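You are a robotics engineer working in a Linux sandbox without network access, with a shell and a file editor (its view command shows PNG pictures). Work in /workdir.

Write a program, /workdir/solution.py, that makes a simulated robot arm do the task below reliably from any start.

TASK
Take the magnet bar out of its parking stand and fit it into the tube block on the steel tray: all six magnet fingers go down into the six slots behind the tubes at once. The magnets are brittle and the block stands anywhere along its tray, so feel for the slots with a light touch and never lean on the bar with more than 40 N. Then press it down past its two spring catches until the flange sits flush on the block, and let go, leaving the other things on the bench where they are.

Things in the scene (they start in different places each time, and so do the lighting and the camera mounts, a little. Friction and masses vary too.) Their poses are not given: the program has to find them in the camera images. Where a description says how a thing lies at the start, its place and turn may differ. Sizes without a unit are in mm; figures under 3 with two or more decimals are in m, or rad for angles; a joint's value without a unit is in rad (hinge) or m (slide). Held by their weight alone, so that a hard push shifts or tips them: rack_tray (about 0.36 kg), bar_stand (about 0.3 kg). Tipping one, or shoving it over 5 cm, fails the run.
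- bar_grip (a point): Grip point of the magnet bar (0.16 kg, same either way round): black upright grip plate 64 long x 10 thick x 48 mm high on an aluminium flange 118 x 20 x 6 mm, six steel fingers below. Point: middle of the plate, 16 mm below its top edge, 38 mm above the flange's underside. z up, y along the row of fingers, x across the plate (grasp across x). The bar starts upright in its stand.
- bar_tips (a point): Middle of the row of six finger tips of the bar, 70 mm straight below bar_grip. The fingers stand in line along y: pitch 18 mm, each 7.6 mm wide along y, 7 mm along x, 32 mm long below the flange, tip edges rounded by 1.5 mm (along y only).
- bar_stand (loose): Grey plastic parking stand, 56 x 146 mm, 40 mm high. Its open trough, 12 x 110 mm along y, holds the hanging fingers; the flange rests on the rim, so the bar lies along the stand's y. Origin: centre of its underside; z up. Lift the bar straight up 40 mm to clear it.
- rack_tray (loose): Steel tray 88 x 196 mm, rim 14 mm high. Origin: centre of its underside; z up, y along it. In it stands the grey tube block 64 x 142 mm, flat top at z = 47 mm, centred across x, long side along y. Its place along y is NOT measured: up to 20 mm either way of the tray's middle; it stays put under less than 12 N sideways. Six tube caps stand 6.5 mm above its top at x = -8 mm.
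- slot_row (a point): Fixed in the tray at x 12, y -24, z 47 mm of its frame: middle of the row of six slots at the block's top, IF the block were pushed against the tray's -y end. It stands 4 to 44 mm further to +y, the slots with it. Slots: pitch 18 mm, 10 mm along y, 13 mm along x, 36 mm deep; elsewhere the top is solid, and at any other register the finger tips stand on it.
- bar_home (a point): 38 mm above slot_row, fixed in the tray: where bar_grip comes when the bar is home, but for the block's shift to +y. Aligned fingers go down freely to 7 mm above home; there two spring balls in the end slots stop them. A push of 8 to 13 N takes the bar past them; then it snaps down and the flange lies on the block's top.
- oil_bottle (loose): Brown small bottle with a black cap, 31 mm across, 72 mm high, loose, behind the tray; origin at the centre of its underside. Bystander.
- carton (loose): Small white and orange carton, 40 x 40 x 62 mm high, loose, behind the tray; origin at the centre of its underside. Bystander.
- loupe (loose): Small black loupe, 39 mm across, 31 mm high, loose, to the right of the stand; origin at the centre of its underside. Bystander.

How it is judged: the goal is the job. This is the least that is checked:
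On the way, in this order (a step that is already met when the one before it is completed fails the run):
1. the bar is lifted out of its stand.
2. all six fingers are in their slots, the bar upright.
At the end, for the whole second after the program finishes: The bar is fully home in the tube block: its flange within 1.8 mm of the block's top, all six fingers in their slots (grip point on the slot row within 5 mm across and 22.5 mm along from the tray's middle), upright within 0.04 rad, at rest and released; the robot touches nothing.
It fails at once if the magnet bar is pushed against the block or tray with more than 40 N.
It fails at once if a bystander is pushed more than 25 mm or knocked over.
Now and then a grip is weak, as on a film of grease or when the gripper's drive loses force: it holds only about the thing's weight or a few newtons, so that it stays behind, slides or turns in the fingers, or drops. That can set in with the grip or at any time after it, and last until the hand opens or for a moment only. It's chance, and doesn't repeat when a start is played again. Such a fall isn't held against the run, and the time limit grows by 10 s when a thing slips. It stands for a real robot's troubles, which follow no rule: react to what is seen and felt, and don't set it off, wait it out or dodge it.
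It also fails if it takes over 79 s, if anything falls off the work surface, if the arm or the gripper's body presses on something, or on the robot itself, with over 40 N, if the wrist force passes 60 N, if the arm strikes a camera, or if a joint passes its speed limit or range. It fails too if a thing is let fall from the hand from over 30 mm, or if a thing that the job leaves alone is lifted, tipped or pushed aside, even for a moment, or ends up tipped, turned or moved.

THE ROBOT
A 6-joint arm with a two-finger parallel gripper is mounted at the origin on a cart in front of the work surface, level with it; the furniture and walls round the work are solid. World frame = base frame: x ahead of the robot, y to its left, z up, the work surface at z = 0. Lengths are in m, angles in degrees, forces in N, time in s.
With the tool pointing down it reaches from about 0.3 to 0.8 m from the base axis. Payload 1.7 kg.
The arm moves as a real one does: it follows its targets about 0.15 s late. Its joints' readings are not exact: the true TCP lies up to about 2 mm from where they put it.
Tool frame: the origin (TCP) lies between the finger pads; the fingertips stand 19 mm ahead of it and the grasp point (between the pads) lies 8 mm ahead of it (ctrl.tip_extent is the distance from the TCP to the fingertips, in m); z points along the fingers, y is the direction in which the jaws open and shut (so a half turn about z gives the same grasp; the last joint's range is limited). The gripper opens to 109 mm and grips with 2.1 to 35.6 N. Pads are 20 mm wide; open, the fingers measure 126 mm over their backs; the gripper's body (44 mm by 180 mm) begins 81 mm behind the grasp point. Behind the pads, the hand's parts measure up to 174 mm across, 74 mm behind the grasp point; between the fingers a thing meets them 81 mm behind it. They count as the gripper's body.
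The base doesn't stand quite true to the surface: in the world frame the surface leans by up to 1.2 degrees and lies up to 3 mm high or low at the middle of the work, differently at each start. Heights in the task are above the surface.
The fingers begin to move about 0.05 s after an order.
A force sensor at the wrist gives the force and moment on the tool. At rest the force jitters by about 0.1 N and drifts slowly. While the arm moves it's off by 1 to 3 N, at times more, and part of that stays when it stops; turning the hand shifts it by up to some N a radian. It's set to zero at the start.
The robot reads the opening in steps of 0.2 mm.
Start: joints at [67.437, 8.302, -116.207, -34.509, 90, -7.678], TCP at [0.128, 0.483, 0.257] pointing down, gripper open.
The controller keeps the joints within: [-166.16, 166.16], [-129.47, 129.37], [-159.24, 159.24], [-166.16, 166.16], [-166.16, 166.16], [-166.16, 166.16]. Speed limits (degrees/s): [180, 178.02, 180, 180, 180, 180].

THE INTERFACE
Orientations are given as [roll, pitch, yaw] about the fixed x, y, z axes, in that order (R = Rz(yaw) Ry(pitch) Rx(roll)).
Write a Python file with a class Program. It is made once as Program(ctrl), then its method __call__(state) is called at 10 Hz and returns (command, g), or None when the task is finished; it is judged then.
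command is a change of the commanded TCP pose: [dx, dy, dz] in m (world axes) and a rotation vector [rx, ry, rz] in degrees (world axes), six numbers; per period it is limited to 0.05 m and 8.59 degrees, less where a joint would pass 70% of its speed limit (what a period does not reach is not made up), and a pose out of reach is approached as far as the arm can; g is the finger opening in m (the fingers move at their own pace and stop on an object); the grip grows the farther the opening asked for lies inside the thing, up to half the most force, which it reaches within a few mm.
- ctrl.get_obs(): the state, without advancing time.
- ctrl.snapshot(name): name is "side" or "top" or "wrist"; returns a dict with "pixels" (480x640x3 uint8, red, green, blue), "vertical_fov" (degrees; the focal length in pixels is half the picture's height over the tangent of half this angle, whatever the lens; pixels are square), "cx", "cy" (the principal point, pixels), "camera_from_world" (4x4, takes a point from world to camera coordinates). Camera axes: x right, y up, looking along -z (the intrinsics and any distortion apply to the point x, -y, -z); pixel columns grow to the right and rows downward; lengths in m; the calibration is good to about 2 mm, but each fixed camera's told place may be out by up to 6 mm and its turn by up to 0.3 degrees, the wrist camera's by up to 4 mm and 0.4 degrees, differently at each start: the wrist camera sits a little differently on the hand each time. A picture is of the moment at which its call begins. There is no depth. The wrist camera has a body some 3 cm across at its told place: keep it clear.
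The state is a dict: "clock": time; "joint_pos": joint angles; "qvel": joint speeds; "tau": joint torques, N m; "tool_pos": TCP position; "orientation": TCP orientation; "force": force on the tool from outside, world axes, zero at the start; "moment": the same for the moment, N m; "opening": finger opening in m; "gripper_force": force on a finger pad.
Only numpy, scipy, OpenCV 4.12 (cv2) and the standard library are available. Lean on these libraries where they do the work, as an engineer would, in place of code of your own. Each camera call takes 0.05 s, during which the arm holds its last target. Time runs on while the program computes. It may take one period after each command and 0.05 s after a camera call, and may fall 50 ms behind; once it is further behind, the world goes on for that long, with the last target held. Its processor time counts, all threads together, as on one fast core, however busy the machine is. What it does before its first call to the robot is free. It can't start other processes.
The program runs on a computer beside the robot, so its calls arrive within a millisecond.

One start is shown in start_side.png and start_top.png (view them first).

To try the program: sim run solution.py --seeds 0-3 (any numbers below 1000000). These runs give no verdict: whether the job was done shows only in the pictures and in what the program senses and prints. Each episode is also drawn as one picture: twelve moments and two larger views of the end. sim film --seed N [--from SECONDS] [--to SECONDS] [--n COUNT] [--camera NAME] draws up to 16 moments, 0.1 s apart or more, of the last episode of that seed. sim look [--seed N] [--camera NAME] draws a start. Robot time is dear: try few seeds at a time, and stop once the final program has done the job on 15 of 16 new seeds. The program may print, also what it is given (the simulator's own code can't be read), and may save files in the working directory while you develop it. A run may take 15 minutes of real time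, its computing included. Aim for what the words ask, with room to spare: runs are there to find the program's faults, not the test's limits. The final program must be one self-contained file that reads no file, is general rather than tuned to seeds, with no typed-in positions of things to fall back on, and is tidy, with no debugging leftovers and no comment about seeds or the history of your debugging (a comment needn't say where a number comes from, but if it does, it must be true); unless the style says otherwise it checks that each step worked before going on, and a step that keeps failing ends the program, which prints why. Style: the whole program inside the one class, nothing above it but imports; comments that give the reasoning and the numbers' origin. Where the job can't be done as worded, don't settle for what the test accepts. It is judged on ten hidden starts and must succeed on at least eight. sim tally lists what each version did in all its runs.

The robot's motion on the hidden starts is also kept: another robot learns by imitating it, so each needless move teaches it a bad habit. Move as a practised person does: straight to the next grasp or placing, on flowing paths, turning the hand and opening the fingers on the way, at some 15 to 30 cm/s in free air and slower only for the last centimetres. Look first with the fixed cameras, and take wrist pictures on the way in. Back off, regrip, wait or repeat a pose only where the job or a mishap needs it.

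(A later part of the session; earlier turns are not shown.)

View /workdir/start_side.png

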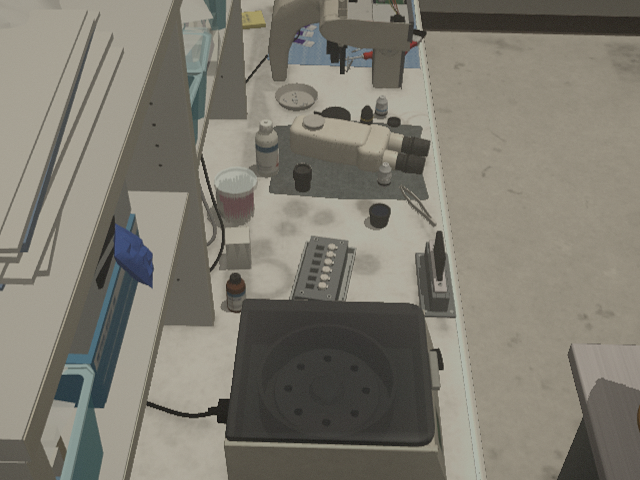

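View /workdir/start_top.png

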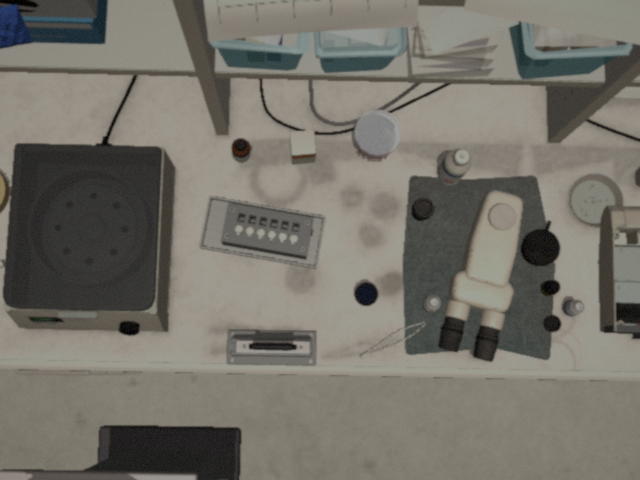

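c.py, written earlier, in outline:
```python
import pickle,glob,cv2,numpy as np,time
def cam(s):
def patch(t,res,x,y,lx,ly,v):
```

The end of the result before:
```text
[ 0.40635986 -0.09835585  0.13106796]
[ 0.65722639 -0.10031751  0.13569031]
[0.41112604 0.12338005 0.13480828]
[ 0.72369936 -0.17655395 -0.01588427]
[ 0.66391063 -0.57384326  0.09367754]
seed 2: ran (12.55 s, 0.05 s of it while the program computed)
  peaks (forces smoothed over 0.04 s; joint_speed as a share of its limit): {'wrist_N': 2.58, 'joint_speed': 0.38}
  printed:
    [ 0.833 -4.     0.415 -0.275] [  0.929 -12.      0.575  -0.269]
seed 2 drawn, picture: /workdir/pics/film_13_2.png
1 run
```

```bash
cd /workdir; cat > v2.py <<'E'
from c import *
np.set_printoptions(suppress=True,precision=4,linewidth=200)
log,pics=pickle.load(open(sorted(glob.glob('d/w*.pkl'))[-1],'rb'))
ims=[p['pixels'][...,::-1] for p,o in pics]
print(len(ims))
while len(ims)%3: ims.append(ims[0]*0)
cv2.imwrite('pics/a.png',np.vstack([np.hstack(ims[i:i+3]) for i in range(0,len(ims),3)]))
for st,p in log: print(round(st['clock'],2),p,(st['tool_pos']-p[:3])*1e3,st['orientation'].round(2),st['force'].round(2),st['opening'],round(st['gripper_force'],1))
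E
python3 v2.py
```

View /workdir/pics/a.png

View /workdir/pics/film_13_2.png

```text
11
0.0 [ 0.1295  0.4813  0.2568 75.137 ] [-1.1973  1.5298 -0.1374] [-179.99    0.11   75.11] [0. 0. 0.] 0.108724 0.0
0.2 [ 0.133   0.4768  0.2572 75.2017] [-4.7003  6.0029 -0.5402] [-179.98    0.11   75.12] [-0.06 -0.08 -0.11] 0.105336 0.0
0.3 [ 0.1386  0.4696  0.2578 75.3065] [-9.833  12.9729 -1.0575] [-179.99    0.1    75.21] [-0.42  0.38 -0.08] 0.091784 0.0
0.4 [ 0.1463  0.4597  0.2587 75.4493] [-14.7561  19.3397  -1.7943] [-179.98    0.13   75.31] [-0.56  0.3  -0.45] 0.07638400000000001 0.0
0.5 [ 0.1558  0.4475  0.2598 75.6283] [-19.1962  24.9701  -2.1348] [-179.98    0.12   75.37] [-0.21 -0.2  -0.1 ] 0.062986 0.0
0.6 [ 0.167   0.4329  0.2611 75.8424] [-23.1377  30.5198  -2.1198] [-179.99    0.05   75.47] [-0.59  0.42 -0.15] 0.060368 0.0
0.7 [ 0.1797  0.4161  0.2626 76.0913] [-26.6382  36.0051  -2.0758] [179.99  -0.04  75.61] [0.76 0.55 0.3 ] 0.06006 0.0
0.8 [ 0.1936  0.3974  0.2643 76.3758] [-29.6225  41.592   -1.865 ] [179.95  -0.19  75.8 ] [-0.4   0.12  1.1 ] 0.06006 0.0
0.9 [ 0.2083  0.3767  0.2661 76.6977] [-32.0463  46.8664  -1.726 ] [179.91  -0.31  76.04] [ 0.46 -0.8   0.27] 0.06006 0.0
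1.0 [ 0.2236  0.3542  0.268  77.0598] [-34.0078  51.4377  -2.0723] [179.89  -0.3   76.32] [-0.03  0.61  0.83] 0.06006 0.0
1.1 [ 0.2391  0.3299  0.27   77.4663] [-35.1089  55.8351  -2.3067] [179.87  -0.3   76.64] [ 0.1  -0.18  0.35] 0.06006 0.0
1.2 [ 0.2544  0.304   0.2721 77.922 ] [-35.2891  60.0531  -2.5023] [179.85  -0.3   76.99] [-0.96 -0.08 -0.18] 0.06006 0.0
1.3 [ 0.2691  0.2764  0.2743 78.4327] [-34.4887  64.1176  -2.6536] [179.82  -0.3   77.38] [ 0.21 -1.43 -0.42] 0.06006 0.0
1.4 [ 0.2826  0.2472  0.2766 79.0044] [-32.6364  68.0409  -2.7655] [179.79  -0.29  77.83] [ 1.   -1.21 -1.58] 0.06006 0.0
1.5 [ 0.2946  0.2164  0.2788 79.6433] [-29.7042  71.8372  -2.8459] [179.76  -0.27  78.32] [ 0.77 -0.64 -0.96] 0.06006 0.0
1.6 [ 0.3046  0.1841  0.2811 80.3548] [-25.704   75.5004  -2.8731] [179.73  -0.26  78.87] [ 0.39  1.24 -0.47] 0.06006 0.0
1.7 [ 0.3125  0.1506  0.2832 81.1281] [-21.0465  78.8397  -2.7746] [179.71  -0.23  79.49] [ 0.44 -0.5  -0.93] 0.06006 0.0
1.8 [ 0.3188  0.1162  0.2849 81.9348] [-16.4626  81.5292  -2.221 ] [179.68  -0.21  80.18] [-0.06  0.24 -0.41] 0.06006 0.0
1.9 [ 0.3238  0.0813  0.286  82.7439] [-12.5968  83.3176  -1.0542] [179.64  -0.18  80.92] [-0.49 -0.45  1.85] 0.06006 0.0
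2.0 [ 0.3281  0.0465  0.2861 83.5244] [-9.7229 84.0814  0.803 ] [179.58  -0.15  81.71] [-1.42  1.23 -0.29] 0.06006 0.0
2.1 [ 0.332   0.0122  0.285  84.247 ] [-7.9766 83.7804  3.2792] [179.51  -0.11  82.49] [ 0.71  0.29 -0.68] 0.06006 0.0
2.2 [ 0.3362 -0.0212  0.2827 84.8853] [-7.3642 82.4209  6.2732] [179.45  -0.06  83.25] [-0.2   1.24 -0.93] 0.06006 0.0
2.3 [ 0.3409 -0.0533  0.2789 85.4174] [-8.4297 80.1015  9.4486] [179.5    0.01  83.94] [ 1.3  -0.14  0.37] 0.06006 0.0
2.4 [ 0.3464 -0.0837  0.2736 85.8271] [-11.3442  77.1732  12.9728] [179.63   0.05  84.56] [-1.43  0.52  0.53] 0.06006 0.0
2.5 [ 0.353  -0.1122  0.2669 86.1052] [-14.1613  73.3865  15.8326] [179.7    0.07  85.09] [-0.01 -0.44  0.17] 0.06006 0.0
2.6 [ 0.3605 -0.1385  0.259  86.2639] [-17.9056  69.3608  17.0789] [179.98   0.01  85.5 ] [0.13 0.   0.23] 0.06006 0.0
2.7 [ 0.3685 -0.1627  0.2505 86.3327] [-19.9757  64.5907  19.5017] [-179.97   -0.01   85.81] [-0.49 -0.5  -0.21] 0.06006 0.0
2.8 [ 0.3766 -0.1847  0.2418 86.3388] [-21.132   59.605   21.1122] [-179.94   -0.03   86.01] [-0.74 -0.39 -1.57] 0.06006 0.0
2.9 [ 0.3845 -0.2047  0.2332 86.305 ] [-21.5338  54.5598  21.5017] [-179.89   -0.06   86.13] [-0.98  1.06 -0.46] 0.06006 0.0
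3.0 [ 0.3919 -0.2224  0.2252 86.2495] [-21.1231  49.3883  20.9097] [-179.84   -0.09   86.17] [ 0.26 -0.67  0.46] 0.06006 0.0
3.1 [ 0.3985 -0.2377  0.218  86.1862] [-20.0005  44.0222  19.5428] [-179.81   -0.12   86.17] [ 0.4   0.24 -0.48] 0.06006 0.0
3.2 [ 0.4042 -0.2507  0.2118 86.1252] [-18.2959  38.3922  17.5282] [-179.79   -0.14   86.14] [-0.48 -0.67  0.27] 0.06006 0.0
3.3 [ 0.4088 -0.2611  0.2068 86.0728] [-16.1209  32.4504  15.0147] [-179.78   -0.16   86.09] [ 0.29 -1.22  0.31] 0.06006 0.0
3.4 [ 0.4122 -0.2687  0.2031 86.0332] [-13.5663  26.1402  12.1111] [-179.77   -0.16   86.03] [ 0.21 -0.2   0.17] 0.06006 0.0
3.5 [ 0.4143 -0.2734  0.2008 86.0085] [-10.7348  19.4395   8.8629] [-179.76   -0.17   85.98] [ 0.03 -0.28  0.21] 0.06006 0.0
3.6 [ 0.415 -0.275  0.2   86.   ] [-7.378  12.1718  5.5226] [-179.79   -0.15   85.94] [-0.   -0.4   0.27] 0.06006 0.0
3.7 [ 0.415 -0.275  0.2   86.   ] [-3.6626  5.6699  3.064 ] [-179.9    -0.08   85.94] [ 0.23 -0.76  0.19] 0.06006 0.0
3.85 [ 0.415 -0.275  0.2   86.   ] [-1.0582  1.6725  1.141 ] [-179.94   -0.05   85.98] [-0.17  0.05  0.6 ] 0.06006 0.0
3.95 [ 0.415 -0.275  0.2   86.   ] [-0.3923  1.0316  1.2087] [-179.99   -0.01   86.  ] [0.13 0.1  0.34] 0.06006 0.0
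4.05 [ 0.415 -0.275  0.2   86.   ] [-0.0577  0.7458  1.3506] [179.97   0.02  86.01] [ 0.34 -0.25  0.07] 0.06006 0.0
4.15 [ 0.415 -0.275  0.2   86.   ] [0.0596 0.6316 1.2102] [179.98   0.01  86.01] [ 0.03 -0.11  0.24] 0.06006 0.0
4.25 [ 0.415 -0.275  0.197 86.   ] [0.1324 0.565  4.0542] [179.99   0.01  86.01] [ 0.09 -0.08  0.23] 0.06006 0.0
4.4 [ 0.415  -0.275   0.1891 86.    ] [ 0.3769  0.3609 11.8536] [179.95   0.04  86.01] [0.15 0.03 0.31] 0.06006 0.0
4.5 [ 0.415  -0.275   0.1779 86.    ] [ 1.6959 -0.7872 22.5161] [179.73   0.21  86.01] [-0.53  0.76  0.91] 0.06006 0.0
4.6 [ 0.415 -0.275  0.165 86.   ] [ 2.4901 -1.4959 30.2162] [179.59   0.31  86.01] [ 0.39 -0.24  0.92] 0.06006 0.0
4.7 [ 0.415  -0.275   0.1521 86.    ] [ 1.9497 -1.0095 32.3805] [179.72   0.21  86.01] [ 0.19 -0.65  0.93] 0.06006 0.0
4.8 [ 0.415  -0.275   0.1409 86.    ] [ 1.868 -0.941 31.358] [179.77   0.17  86.01] [ 0.51  0.38 -0.23] 0.06006 0.0
4.9 [ 0.415 -0.275  0.133 86.   ] [ 1.7434 -0.8385 26.4185] [179.83   0.13  86.01] [-0.01 -0.41 -0.14] 0.06006 0.0
5.0 [ 0.415 -0.275  0.13  86.   ] [ 1.5199 -0.647  17.4122] [179.91   0.07  86.01] [-0.49 -0.26 -1.87] 0.06006 0.0
5.1 [ 0.415 -0.275  0.13  86.   ] [ 1.2347 -0.3902  7.9698] [179.98   0.01  86.01] [ 0.67 -0.75 -1.22] 0.06006 0.0
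5.2 [ 0.415 -0.275  0.13  86.   ] [0.7847 0.0125 2.6045] [-179.96   -0.04   86.01] [ 0.05 -0.15 -0.72] 0.06006 0.0
5.3 [ 0.415 -0.275  0.13  86.   ] [ 0.5584 -0.0366  1.4459] [179.99   0.    85.99] [-0.18 -0.03 -0.17] 0.06006 0.0
5.4 [ 0.415 -0.275  0.13  86.   ] [ 0.6007 -0.1564  1.6439] [179.92   0.06  85.98] [-0.24 -0.02  0.25] 0.06006 0.0
5.5 [ 0.415 -0.275  0.13  86.   ] [ 0.4724 -0.0569  1.5605] [179.92   0.06  85.98] [-0.37 -0.15  0.18] 0.06006 0.0
5.6 [ 0.415  -0.275   0.1284 86.    ] [0.3543 0.0529 3.076 ] [179.94   0.05  85.98] [-0.23  0.05  0.22] 0.06006 0.0
5.75 [ 0.415  -0.275   0.1241 86.    ] [0.3396 0.0665 7.2641] [179.93   0.05  85.99] [-0.12 -0.25  0.36] 0.06006 0.0
5.85 [ 0.415 -0.275  0.118 86.   ] [ 0.3931  0.0151 12.1324] [179.91   0.07  85.98] [-0.25 -0.44  0.55] 0.06006 0.0
5.95 [ 0.415 -0.275  0.111 86.   ] [ 0.4072  0.0036 15.6954] [179.91   0.07  85.99] [-0.17 -0.08 -0.01] 0.06006 0.0
6.05 [ 0.415 -0.275  0.104 86.   ] [ 0.2734  0.1363 16.9984] [179.96   0.03  85.99] [-0.68  0.18  0.83] 0.06006 0.0
6.15 [ 0.415  -0.275   0.0979 86.    ] [ 0.0996  0.2933 16.1619] [-179.99   -0.01   85.99] [ 0.01  0.5  -0.03] 0.06006 0.0
6.25 [ 0.415  -0.275   0.0936 86.    ] [-0.0325  0.3969 13.3887] [-179.95   -0.04   85.99] [ 0.06 -0.74  0.14] 0.06006 0.0
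6.35 [ 0.415 -0.275  0.092 86.   ] [-0.1034  0.4623  8.6684] [-179.92   -0.06   85.99] [-0.05  0.73 -0.09] 0.06006 0.0
6.45 [ 0.415 -0.275  0.092 86.   ] [-0.1731  0.5204  3.8366] [-179.91   -0.07   85.98] [ 0.16 -0.1   0.21] 0.06006 0.0
6.55 [ 0.415 -0.275  0.092 86.   ] [-0.1676  0.4991  1.3277] [-179.92   -0.06   85.98] [ 0.19 -0.24 -0.24] 0.06006 0.0
6.65 [ 0.415 -0.275  0.092 86.   ] [0.032  0.3333 0.9594] [-179.98   -0.02   85.98] [-0.19 -0.21 -0.22] 0.06006 0.0
6.75 [ 0.415 -0.275  0.092 86.   ] [0.2062 0.1722 1.1919] [179.97   0.02  85.98] [ 0.2  -0.06 -0.06] 0.06006 0.0
6.85 [ 0.415 -0.275  0.092 86.   ] [0.2458 0.1513 1.2291] [179.96   0.03  85.99] [ 0.17 -0.21  0.04] 0.06006 0.0
7.0 [ 0.415 -0.275  0.092 86.   ] [0.2517 0.1404 1.2457] [179.96   0.03  85.99] [ 0.13 -0.05 -0.07] 0.056518 0.0
7.1 [ 0.415 -0.275  0.092 86.   ] [0.2527 0.1335 1.2426] [179.96   0.03  85.98] [ 0.04 -0.11 -0.06] 0.042966000000000004 0.0
7.2 [ 0.415 -0.275  0.092 86.   ] [0.214  0.1868 1.0687] [179.97   0.02  85.99] [-0.01 -0.21  0.14] 0.027566 0.0
7.3 [ 0.415 -0.275  0.092 86.   ] [0.0718 0.2805 0.7919] [-179.99    0.     85.99] [-0.86 -0.1   0.81] 0.011858 0.3
7.4 [ 0.415 -0.275  0.092 86.   ] [-0.0842  0.3834  0.6262] [-179.97   -0.01   85.99] [-0.21 -0.02  0.8 ] 0.009856 17.8
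7.5 [ 0.415 -0.275  0.092 86.   ] [-0.0923  0.3646  0.6386] [-179.97   -0.01   85.98] [-0.26 -0.05  0.87] 0.009856 17.8
7.6 [ 0.415 -0.275  0.092 86.   ] [-0.0992  0.3751  0.6167] [-179.97   -0.01   85.98] [-0.29  0.06  0.87] 0.009856 17.8
7.7 [ 0.415 -0.275  0.092 86.   ] [-0.1036  0.373   0.6157] [-179.97   -0.01   85.98] [-0.21  0.12  0.8 ] 0.009856 17.8
7.8 [ 0.415 -0.275  0.092 86.   ] [-0.083   0.3683  0.6309] [-179.97   -0.01   85.99] [-0.26 -0.01  0.85] 0.009856 17.8
7.9 [ 0.415  -0.275   0.0943 86.    ] [-0.0868  0.3816 -1.7087] [-179.97   -0.01   85.99] [-0.36  0.05  0.73] 0.009856 17.8
8.05 [ 0.415  -0.275   0.1006 86.    ] [-0.0894  0.3804 -7.9652] [-179.97   -0.01   85.98] [-0.24 -0.    0.83] 0.009856 17.8
8.15 [ 0.415  -0.275   0.1096 86.    ] [ -0.1746   0.4527 -16.6494] [-179.96   -0.02   85.98] [ 0.43 -0.59 -1.68] 0.009856 17.8
8.25 [ 0.415  -0.275   0.1204 86.    ] [ -1.4691   1.6029 -24.3609] [-179.67   -0.24   85.98] [ 0.07  0.27 -2.6 ] 0.009856 17.8
8.35 [ 0.415  -0.275   0.1316 86.    ] [ -2.0387   2.1091 -27.4198] [-179.65   -0.26   85.99] [-0.07  0.39 -2.28] 0.009856 17.8
8.45 [ 0.415  -0.275   0.1424 86.    ] [ -1.5385   1.6476 -27.1998] [-179.78   -0.15   85.98] [ 1.06 -0.98 -2.45] 0.009856 17.8
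8.55 [ 0.415  -0.275   0.1514 86.    ] [ -1.3401   1.483  -25.1499] [-179.83   -0.12   85.98] [ 0.63  0.23 -2.51] 0.009856 17.8
8.65 [ 0.415  -0.275   0.1577 86.    ] [ -1.232    1.3882 -20.5194] [-179.87   -0.09   85.99] [ 0.35 -0.43 -1.91] 0.009856 17.8
8.75 [ 0.415 -0.275  0.16  86.   ] [ -1.061    1.2453 -13.0436] [-179.92   -0.05   85.99] [ 0.87 -0.15 -2.6 ] 0.009856 17.8
8.85 [ 0.415 -0.275  0.16  86.   ] [-0.905   1.1002 -5.5956] [-179.96   -0.01   85.99] [-0.29 -0.06 -1.33] 0.009856 17.8
8.95 [ 0.415 -0.275  0.16  86.   ] [-0.4534  0.6993 -1.2121] [179.99   0.02  85.98] [-0.12 -0.04 -2.12] 0.009856 17.8
9.05 [ 0.415 -0.275  0.16  86.   ] [-0.3302  0.6133 -0.1336] [-179.97   -0.01   85.99] [ 0.1  -0.16 -1.97] 0.009856 17.8
9.15 [ 0.415 -0.275  0.16  86.   ] [-0.3918  0.6528 -0.2432] [-179.91   -0.06   85.98] [ 0.1  -0.16 -2.19] 0.009856 17.8
9.25 [ 0.4184 -0.2749  0.1598 85.8426] [-3.6595  0.4867  0.0601] [-179.91   -0.06   85.98] [ 0.12 -0.07 -2.18] 0.009856 17.8
9.4 [ 0.4277 -0.2747  0.1593 85.4074] [-12.6344  -0.0116   1.0677] [-179.94   -0.03   85.99] [-0.28  0.04 -2.15] 0.009856 17.8
9.5 [ 0.4418 -0.2745  0.1584 84.75  ] [-23.8669  -0.8646   3.8876] [179.87   0.11  85.85] [-0.65 -0.71 -2.32] 0.009856 17.8
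9.65 [ 0.4595 -0.2741  0.1574 83.9259] [-31.6074  -1.1775   5.5679] [179.74   0.2   85.42] [ 0.31 -0.82 -1.49] 0.009856 17.8
9.75 [ 0.4796 -0.2737  0.1562 82.9907] [-41.3764  -1.0194   4.967 ] [179.87   0.1   84.88] [-0.07 -0.67 -2.42] 0.009856 17.8
9.85 [ 0.5009 -0.2732  0.155  82.    ] [-47.078   -1.2318   5.0411] [179.89   0.08  84.18] [-0.12  0.08 -2.26] 0.009856 17.8
10.0 [ 0.5221 -0.2728  0.1538 81.0093] [-44.7506  -0.8424   4.2181] [179.94   0.05  83.19] [-1.26  0.29 -1.09] 0.009856 17.8
10.1 [ 0.5422 -0.2724  0.1526 80.0741] [-48.1451  -1.0244   4.7788] [179.93   0.05  82.33] [ 0.21 -0.85 -2.14] 0.009856 17.8
10.2 [ 0.5599 -0.272   0.1516 79.25  ] [-45.621   -1.195    4.9962] [179.88   0.07  81.43] [-0.66 -1.09 -1.86] 0.009856 17.8
10.35 [ 0.574  -0.2718  0.1507 78.5926] [-34.6446  -0.3982   3.2553] [179.96   0.03  80.36] [-0.12 -0.23 -2.47] 0.009856 17.8
10.45 [ 0.5834 -0.2716  0.1502 78.1574] [-29.6469  -0.3247   3.2611] [179.96   0.03  79.62] [-0.27 -0.03 -1.96] 0.009856 17.8
10.55 [ 0.5867 -0.2715  0.15   78.    ] [-18.5275  -0.1795   2.9084] [179.91   0.04  78.99] [ 0.74  0.11 -2.31] 0.009856 17.8
10.7 [ 0.5867 -0.2715  0.15   78.    ] [-5.2914  0.5282  1.1645] [179.98   0.02  78.4 ] [ 0.86  0.83 -2.1 ] 0.009856 17.8
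10.8 [ 0.5867 -0.2715  0.15   78.    ] [-1.8441  0.569   0.9327] [-180.      0.01   78.17] [ 0.08 -0.3  -1.76] 0.009856 17.8
10.9 [ 0.5867 -0.2715  0.15   78.    ] [-0.4381  0.353   1.2191] [179.97   0.02  78.06] [ 0.06 -0.35 -1.78] 0.009856 17.8
11.0 [ 0.5867 -0.2715  0.15   78.    ] [-0.1252  0.2396  1.3401] [179.97   0.02  78.01] [ 0.06 -0.41 -2.11] 0.009856 17.8
11.1 [ 0.5867 -0.2715  0.15   78.    ] [-0.034   0.2102  1.2791] [179.97   0.02  77.99] [-0.06 -0.35 -2.06] 0.009856 17.8
11.2 [ 0.5867 -0.2715  0.15   78.    ] [0.0446 0.2311 1.1288] [179.98   0.02  77.99] [ 0.06 -0.23 -1.89] 0.009856 17.8
```

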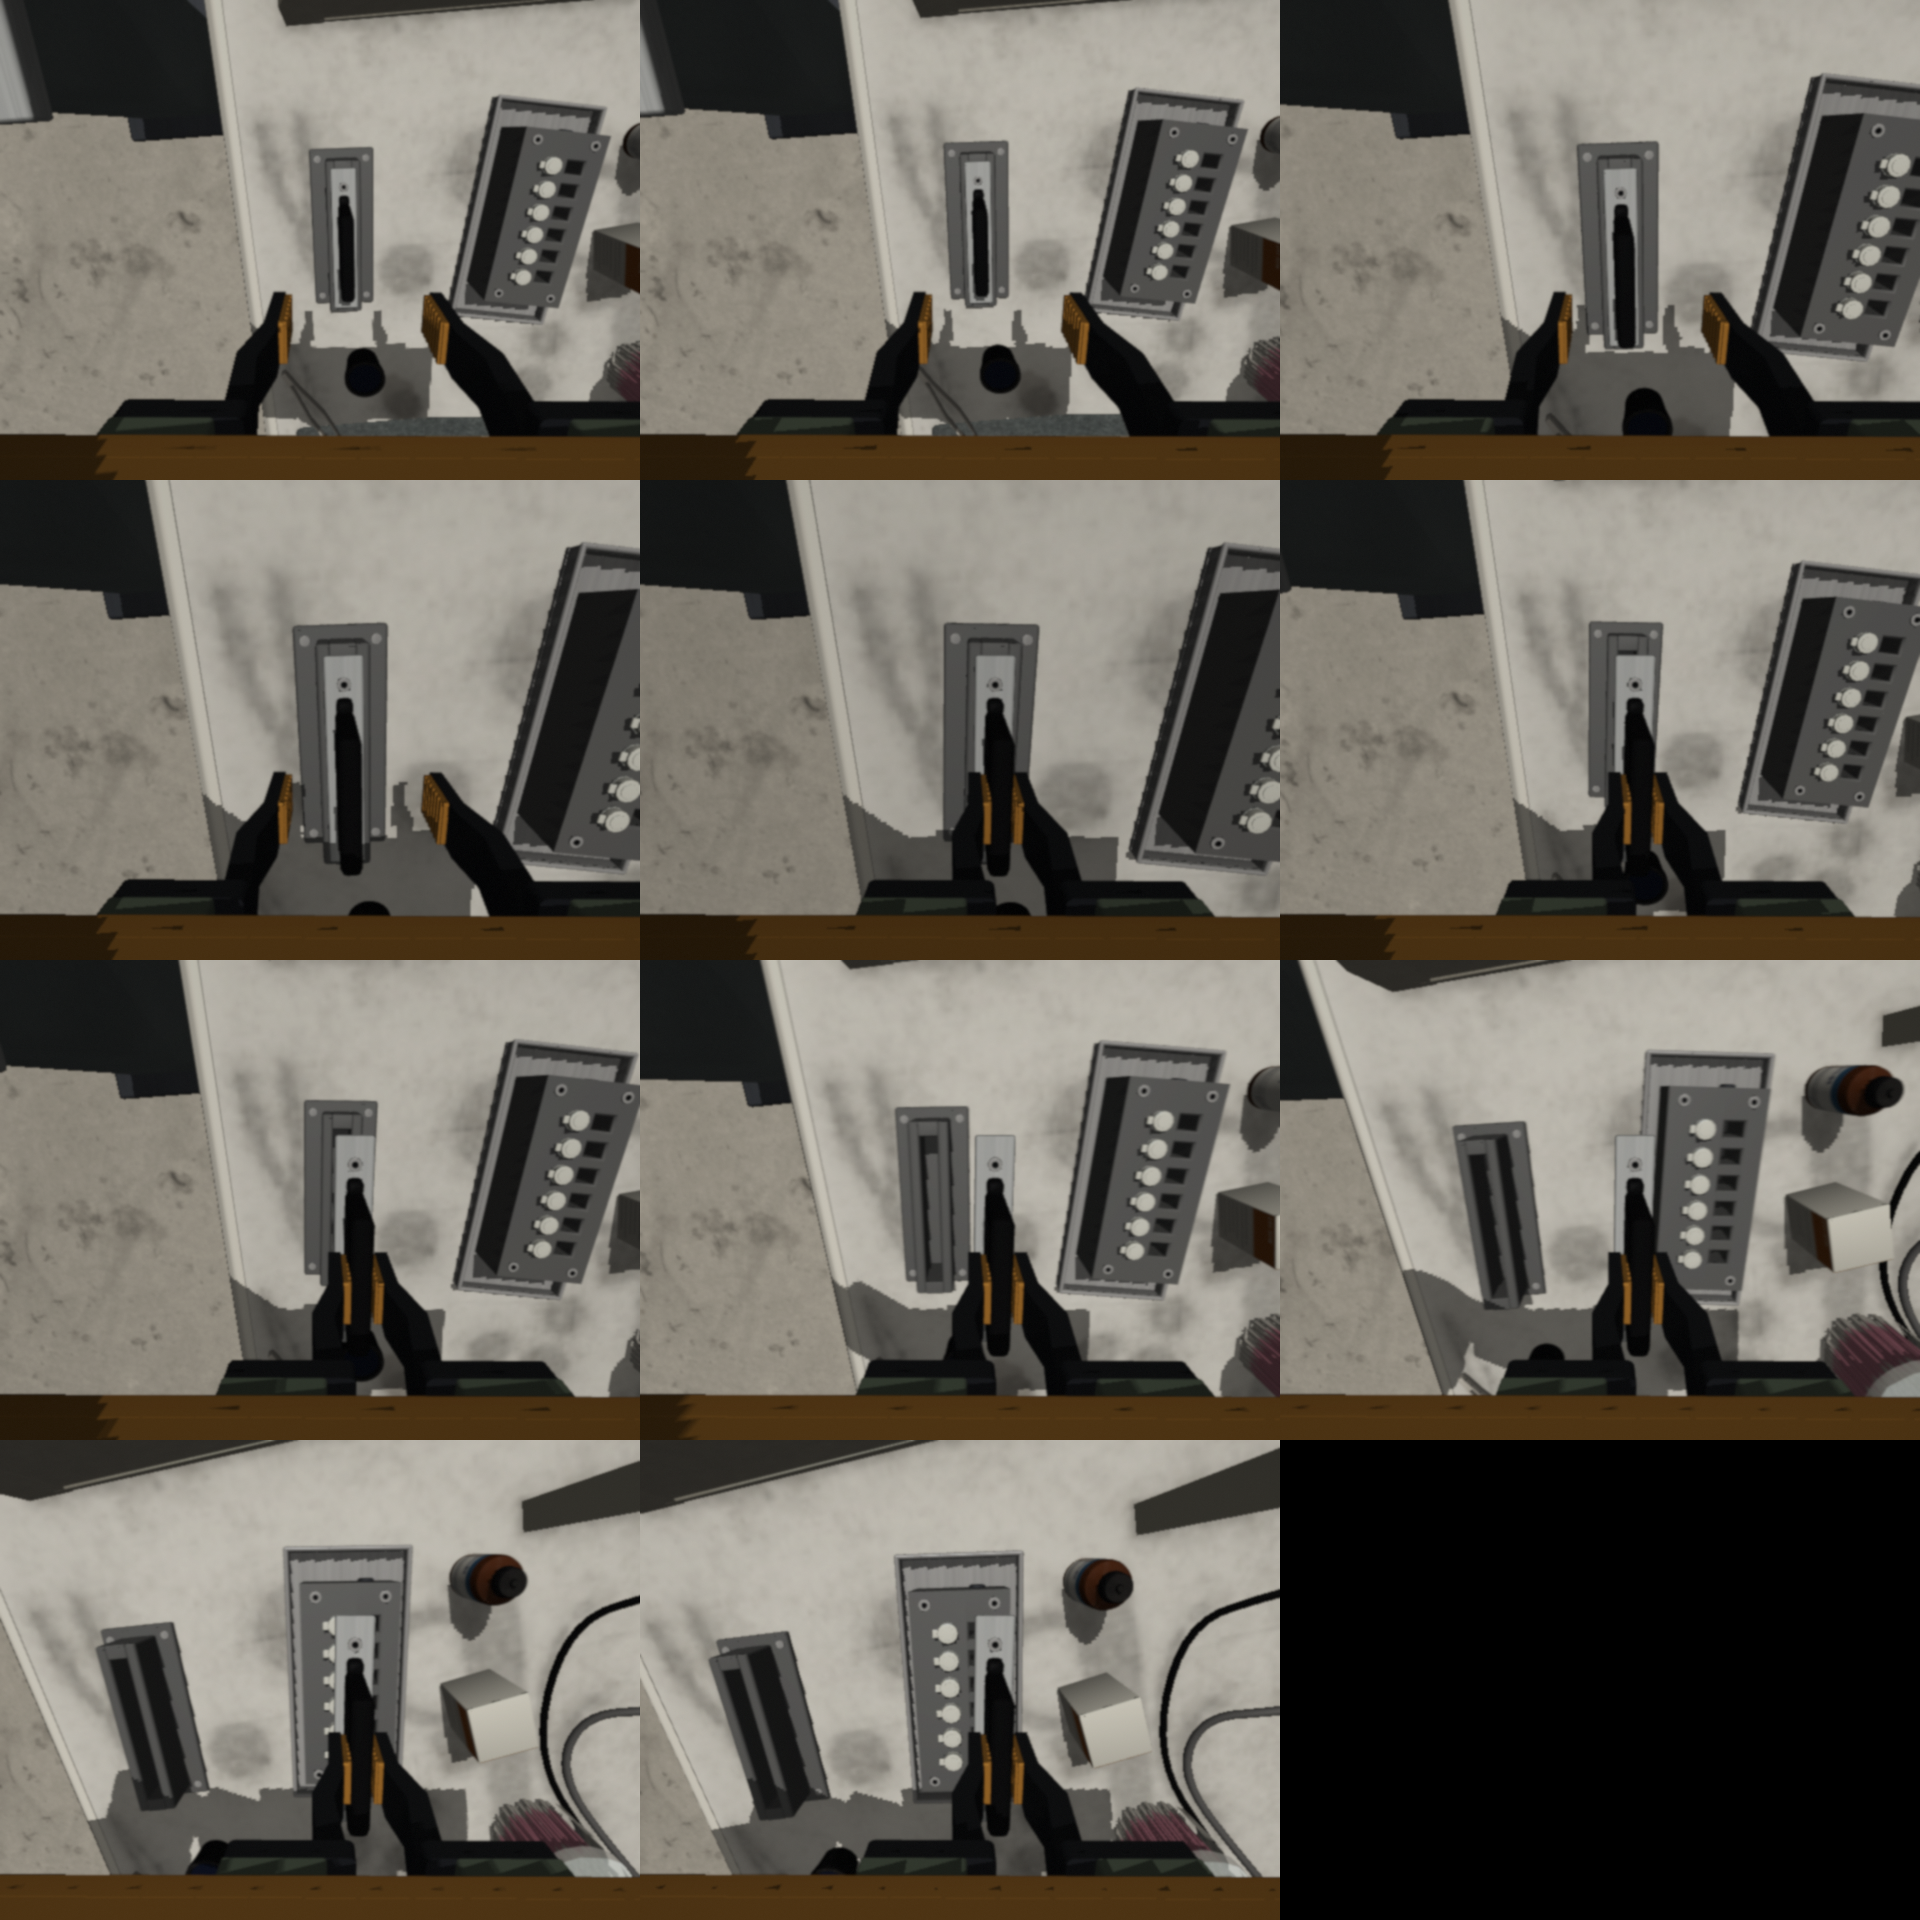

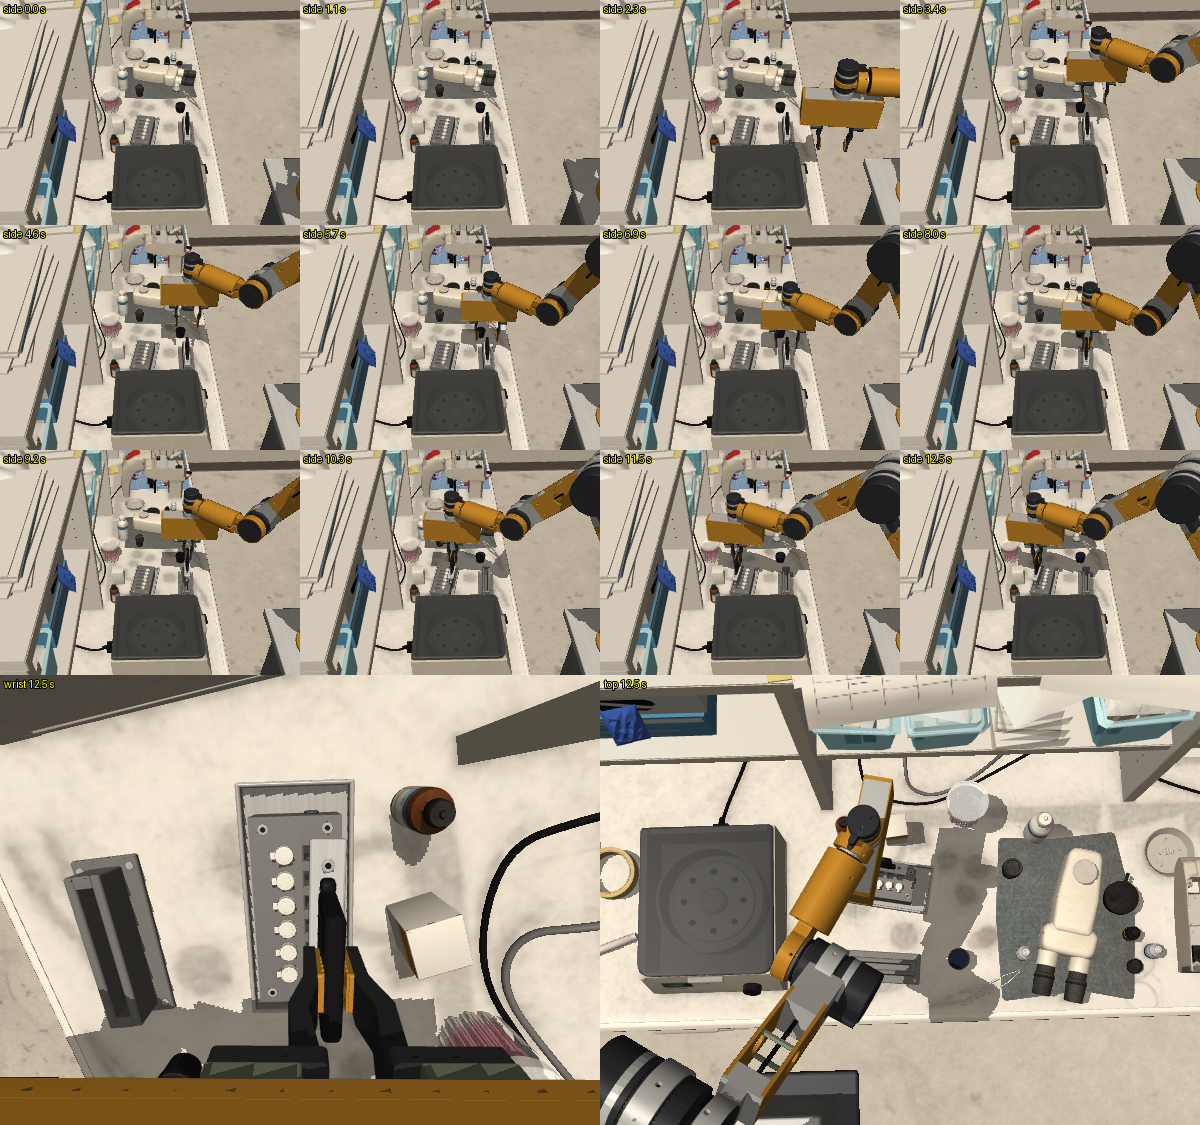

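```bash
cd /workdir; cp $(ls d/w*|tail -1) d/look2.pkl; cat > v3.py <<'E'
from c import *
log,pics=pickle.load(open('d/look2.pkl','rb'))
def z(i,x0,y0,w=130,h=280,k=4): 
    im=pics[i][0]['pixels'][y0:y0+h,x0:x0+w,::-1]
    return cv2.resize((255*(im/255)**.6).astype(np.uint8),None,fx=k,fy=k,interpolation=cv2.INTER_CUBIC)
cv2.imwrite('pics/a.png',np.hstack([z(2,280,120),z(3,280,130),z(8,370,100),z(10,260,110)]))
E
python3 v3.py
```

View /workdir/pics/a.png

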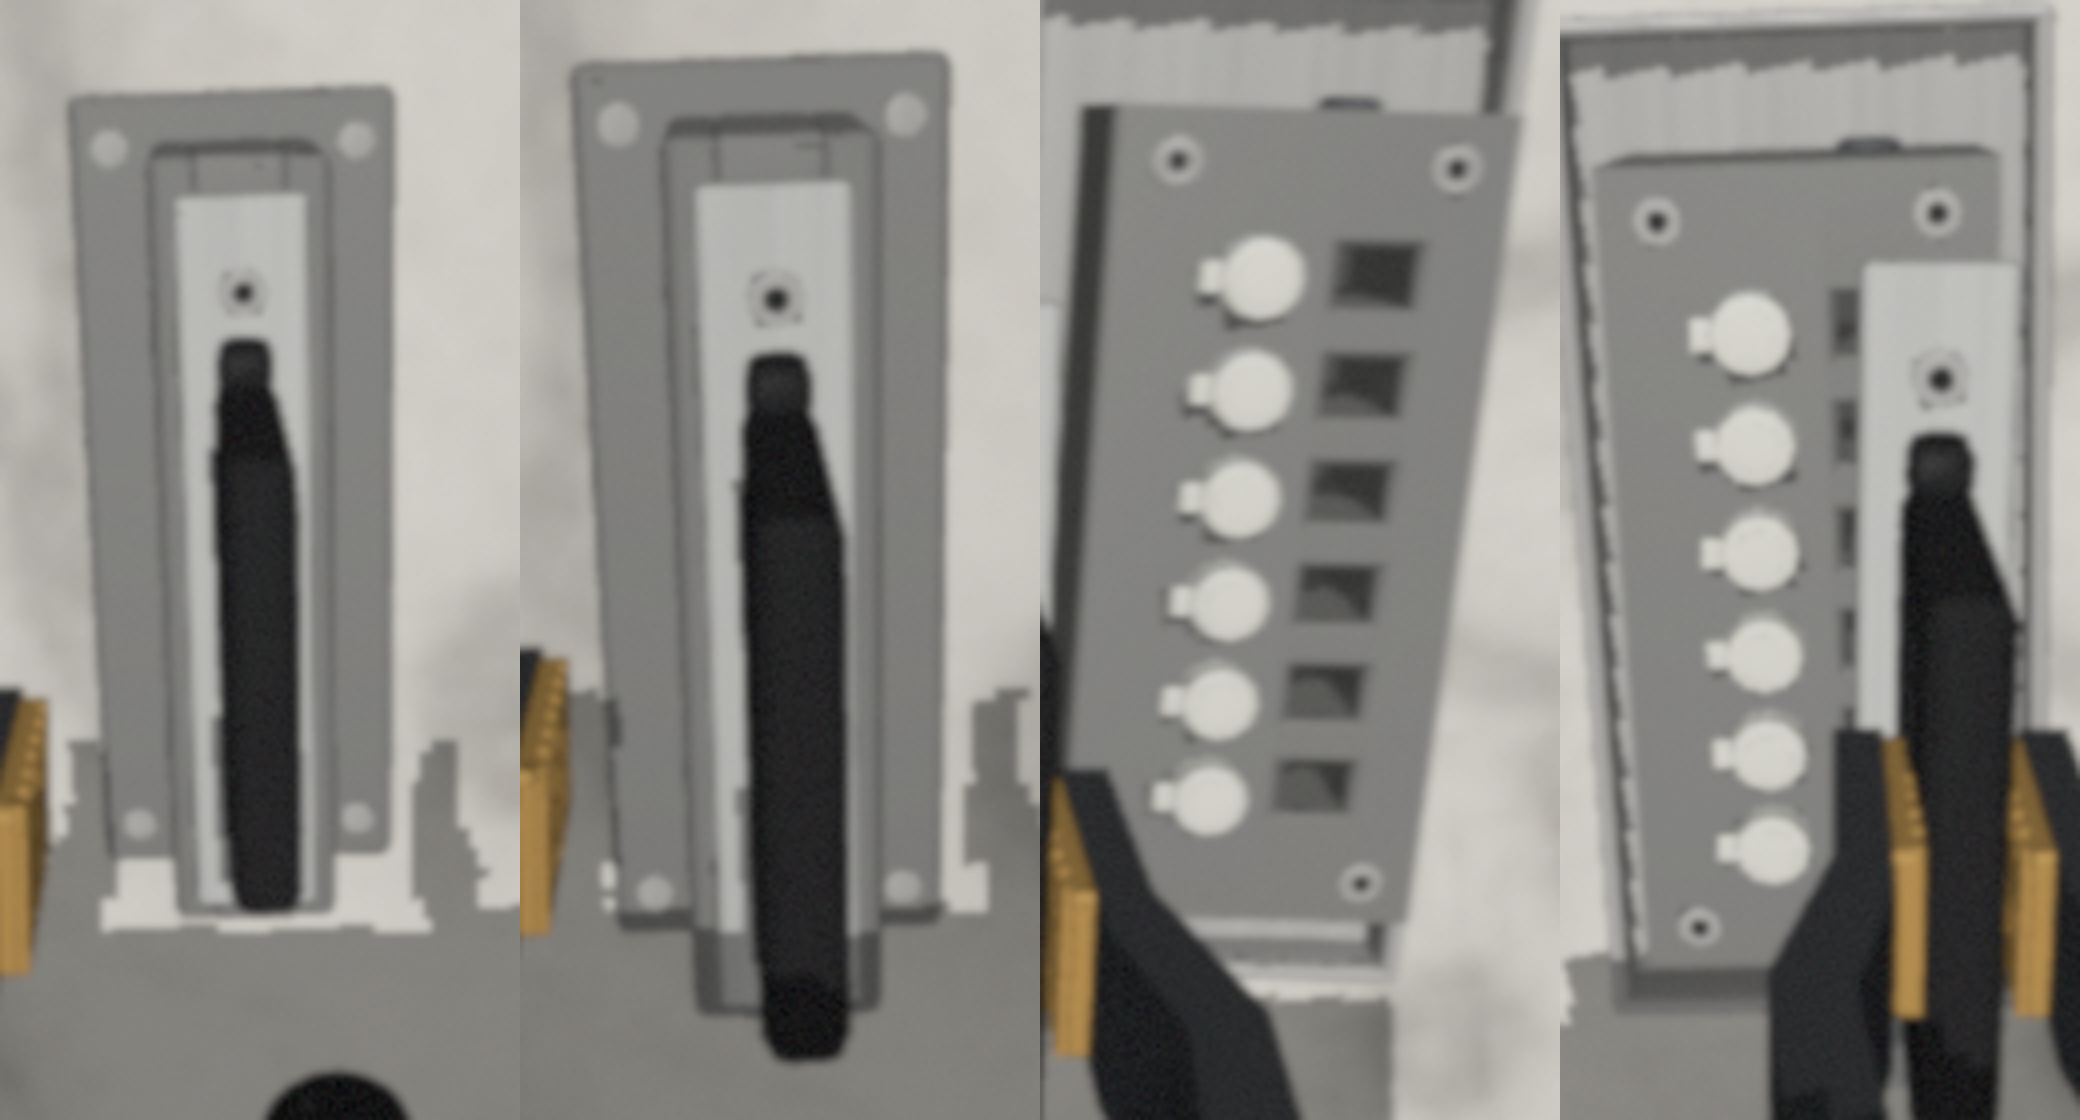

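```bash
cd /workdir; cat > e.py <<'E'
from c import *
from scipy.spatial.transform import Rotation as Rot
from scipy.optimize import least_squares
np.set_printoptions(suppress=True,precision=2,linewidth=200)
def line(a,b,n,k):
    a,b=np.array(a,float),np.array(b,float);u=(np.arange(k)+.5)/k
    return np.hstack([a+u[:,None]*(b-a),np.tile((b-a)/np.linalg.norm(b-a),(k,1)),np.tile(n,(k,1))])
def ring(c,r,s,a):
    a=np.radians(a);d=np.c_[np.cos(a),np.sin(a),0*a]
    return np.hstack([c+r*d,np.c_[-d[:,1],d[:,0],0*a],s*d])
def pose(v):
    T=np.eye(4);T[:3,:3]=Rot.from_rotvec(np.radians(v[3:6])).as_matrix();T[:3,3]=np.array(v[:3])/1e3;return T
def proj(P,X):
    h=X/1e3@P[:,:3].T+P[:,3];return h[:,:2]/h[:,2:]
def edges(g,P,M,R):
    p=proj(P,M[:,:3]);t=proj(P,M[:,:3]+M[:,3:6])-p;n=t[:,::-1]*[1,-1];n/=np.linalg.norm(n,axis=1)[:,None]
    n*=np.sign(np.sum(n*(proj(P,M[:,:3]+M[:,6:])-p),1))[:,None]
    s=np.arange(-R-1,R+1.01,.5);q=(p[:,None]+s[:,None]*n[:,None]).astype(np.float32)
    v=cv2.remap(g,q,None,cv2.INTER_CUBIC);d=v[:,2:]-v[:,:-2];i=d[:,1:-1].argmax(1)+1;r=np.arange(len(p))
    a,b,c=d[r,i-1],d[r,i],d[r,i+1];ok=(b>=a)&(b>=c)&(b>2.5)
    o=s[i+1]+.25*(a-c)/np.minimum(a-2*b+c,-1e-6)
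    return p+o[:,None]*n,n,ok,b
def fit(s,M,T,sig,Rs=(8,4,2,2)):
    g=cv2.GaussianBlur(cv2.cvtColor(s['pixels'],cv2.COLOR_RGB2GRAY).astype(np.float32),(0,0),.6);P=cam(s);v=np.zeros(6)
    for R in Rs:
        q,n,ok,b=edges(g,P@T@pose(v),M,R)
        f=lambda v:np.r_[np.sum((proj(P@T@pose(v),M[ok,:3])-q[ok])*n[ok],1),.3*v/sig]
        v=least_squares(f,v,loss='cauchy',f_scale=R/5).x
    res=np.full(len(M),np.nan);res[ok]=f(v)[:-6]
    return T@pose(v),res
def show(T): return np.r_[T[:3,3]*1e3,Rot.from_matrix(T[:3,:3]).as_euler('xyz',degrees=True)]
def rect(s,T,z,w=40,h=80,k=6):
    A=np.array([[1/k/1e3,0,-w/1e3],[0,-1/k/1e3,h/1e3],[0,0,z/1e3],[0,0,1]])
    im=cv2.warpPerspective(s['pixels'][...,::-1],cam(s)@T@A,(2*w*k,2*h*k),flags=cv2.WARP_INVERSE_MAP|cv2.INTER_CUBIC)
    im=(255*(im/255)**.6).astype(np.uint8)
    im[::10*k,::3]=(0,0,255);im[::3,::10*k]=(0,0,255)
    return im
S=[];C=[]
for y in (np.arange(6)-2.5)*18:
    for s in (-1,1):
        S+=[line((s*6.5,y-4,0),(s*6.5,y+4,0),(s,0,0),3),line((-5,y+s*5,0),(5,y+s*5,0),(0,s,0),4)]
    C.append(ring((-20,y,6.5),6.3,-1,np.arange(-135,136,22.5)))
S=np.vstack(S);C=np.vstack(C)
if __name__=='__main__':
    log,pics=pickle.load(open('d/look2.pkl','rb'))
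    T=pose([584,-273,47,0,0,-11]);o=[]
    for i in (8,7,6,5,1,0,9,10):
        T2,res=fit(pics[i][0],np.vstack([S,C]),T,np.array([10,10,5,1,1,5]),(6,4,2,2) if i==8 else (4,2,2))
        if i==8:T=T2
        print(i,show(T2),np.nanmedian(res[:len(S)]).round(2),np.nanmedian(res[len(S):]).round(2),np.nanmedian(abs(res)).round(2),np.isfinite(res).mean().round(2))
        if i in(8,10):o.append(rect(pics[i][0],T2@pose([-10,0,0,0,0,0]),0))
    B=np.vstack([line((s*10,-57,-32),(s*10,57,-32),(-s,0,0),30) for s in (-1,1)]+[line((-9,s*59,-32),(9,s*59,-32),(0,-s,0),10) for s in (-1,1)])
    T=pose([412,-277,78,0,0,-4])
    for i in (0,1,2,3):
        T,res=fit(pics[i][0],B,T,np.array([10,10,3,.3,.3,5]));print(i,show(T),np.nanmedian(res).round(2),np.nanmedian(abs(res)).round(2))
        if i==2:o+=[rect(pics[i][0],T,-32,20),rect(pics[i][0],T,16,20)]
    cv2.imwrite('pics/a.png',np.hstack(o))
    ims=[pickle.load(open(f,'rb'))['wrist']['pixels'][270:380,190:540,::-1] for f in sorted(glob.glob('d/s*.pkl'))]
    ims=[np.hstack([i[:,:70],i[:,-80:]]) for i in ims]
    cv2.imwrite('pics/b.png',cv2.resize(np.vstack([np.hstack(ims[i:i+4]) for i in (0,4,8)]),None,fx=3,fy=3,interpolation=cv2.INTER_CUBIC))
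E
python3 e.py
```

View /workdir/pics/a.png

View /workdir/pics/b.png

```text
8 [ 581.94 -274.04   47.73    1.42    1.38   -9.92] -0.29 0.07 0.19 1.0
7 [ 581.72 -274.14   47.85    1.5     1.38   -9.71] -0.21 0.07 0.21 0.99
6 [ 581.32 -274.22   48.03    1.54    1.36   -9.56] -0.21 0.06 0.18 0.94
5 [ 581.14 -274.16   47.85    1.52    1.11   -9.56] -0.26 0.07 0.17 0.94
1 [ 581.35 -274.21   48.04    1.59    0.98   -9.53] -0.13 0.09 0.15 0.98
0 [ 581.32 -274.35   48.1     1.61    1.15   -9.54] -0.11 0.11 0.15 0.97
9 [ 581.82 -274.11   47.64    1.74    0.32  -10.51] -0.03 0.02 0.2 0.34
10 [ 580.92 -274.44   45.05    0.54    4.24  -10.13] -0.27 -0.01 0.13 0.66
0 [ 412.49 -276.17   68.05   -4.89    0.09   -2.06] 0.01 0.12
1 [ 412.2  -275.69   68.27   -5.      0.11   -2.18] -0.05 0.11
2 [ 412.03 -270.68   72.1   -12.66    0.2    -2.21] -0.11 0.15
3 [ 411.7  -275.47   71.17   -5.34    0.22   -2.09] -0.01 0.1
```

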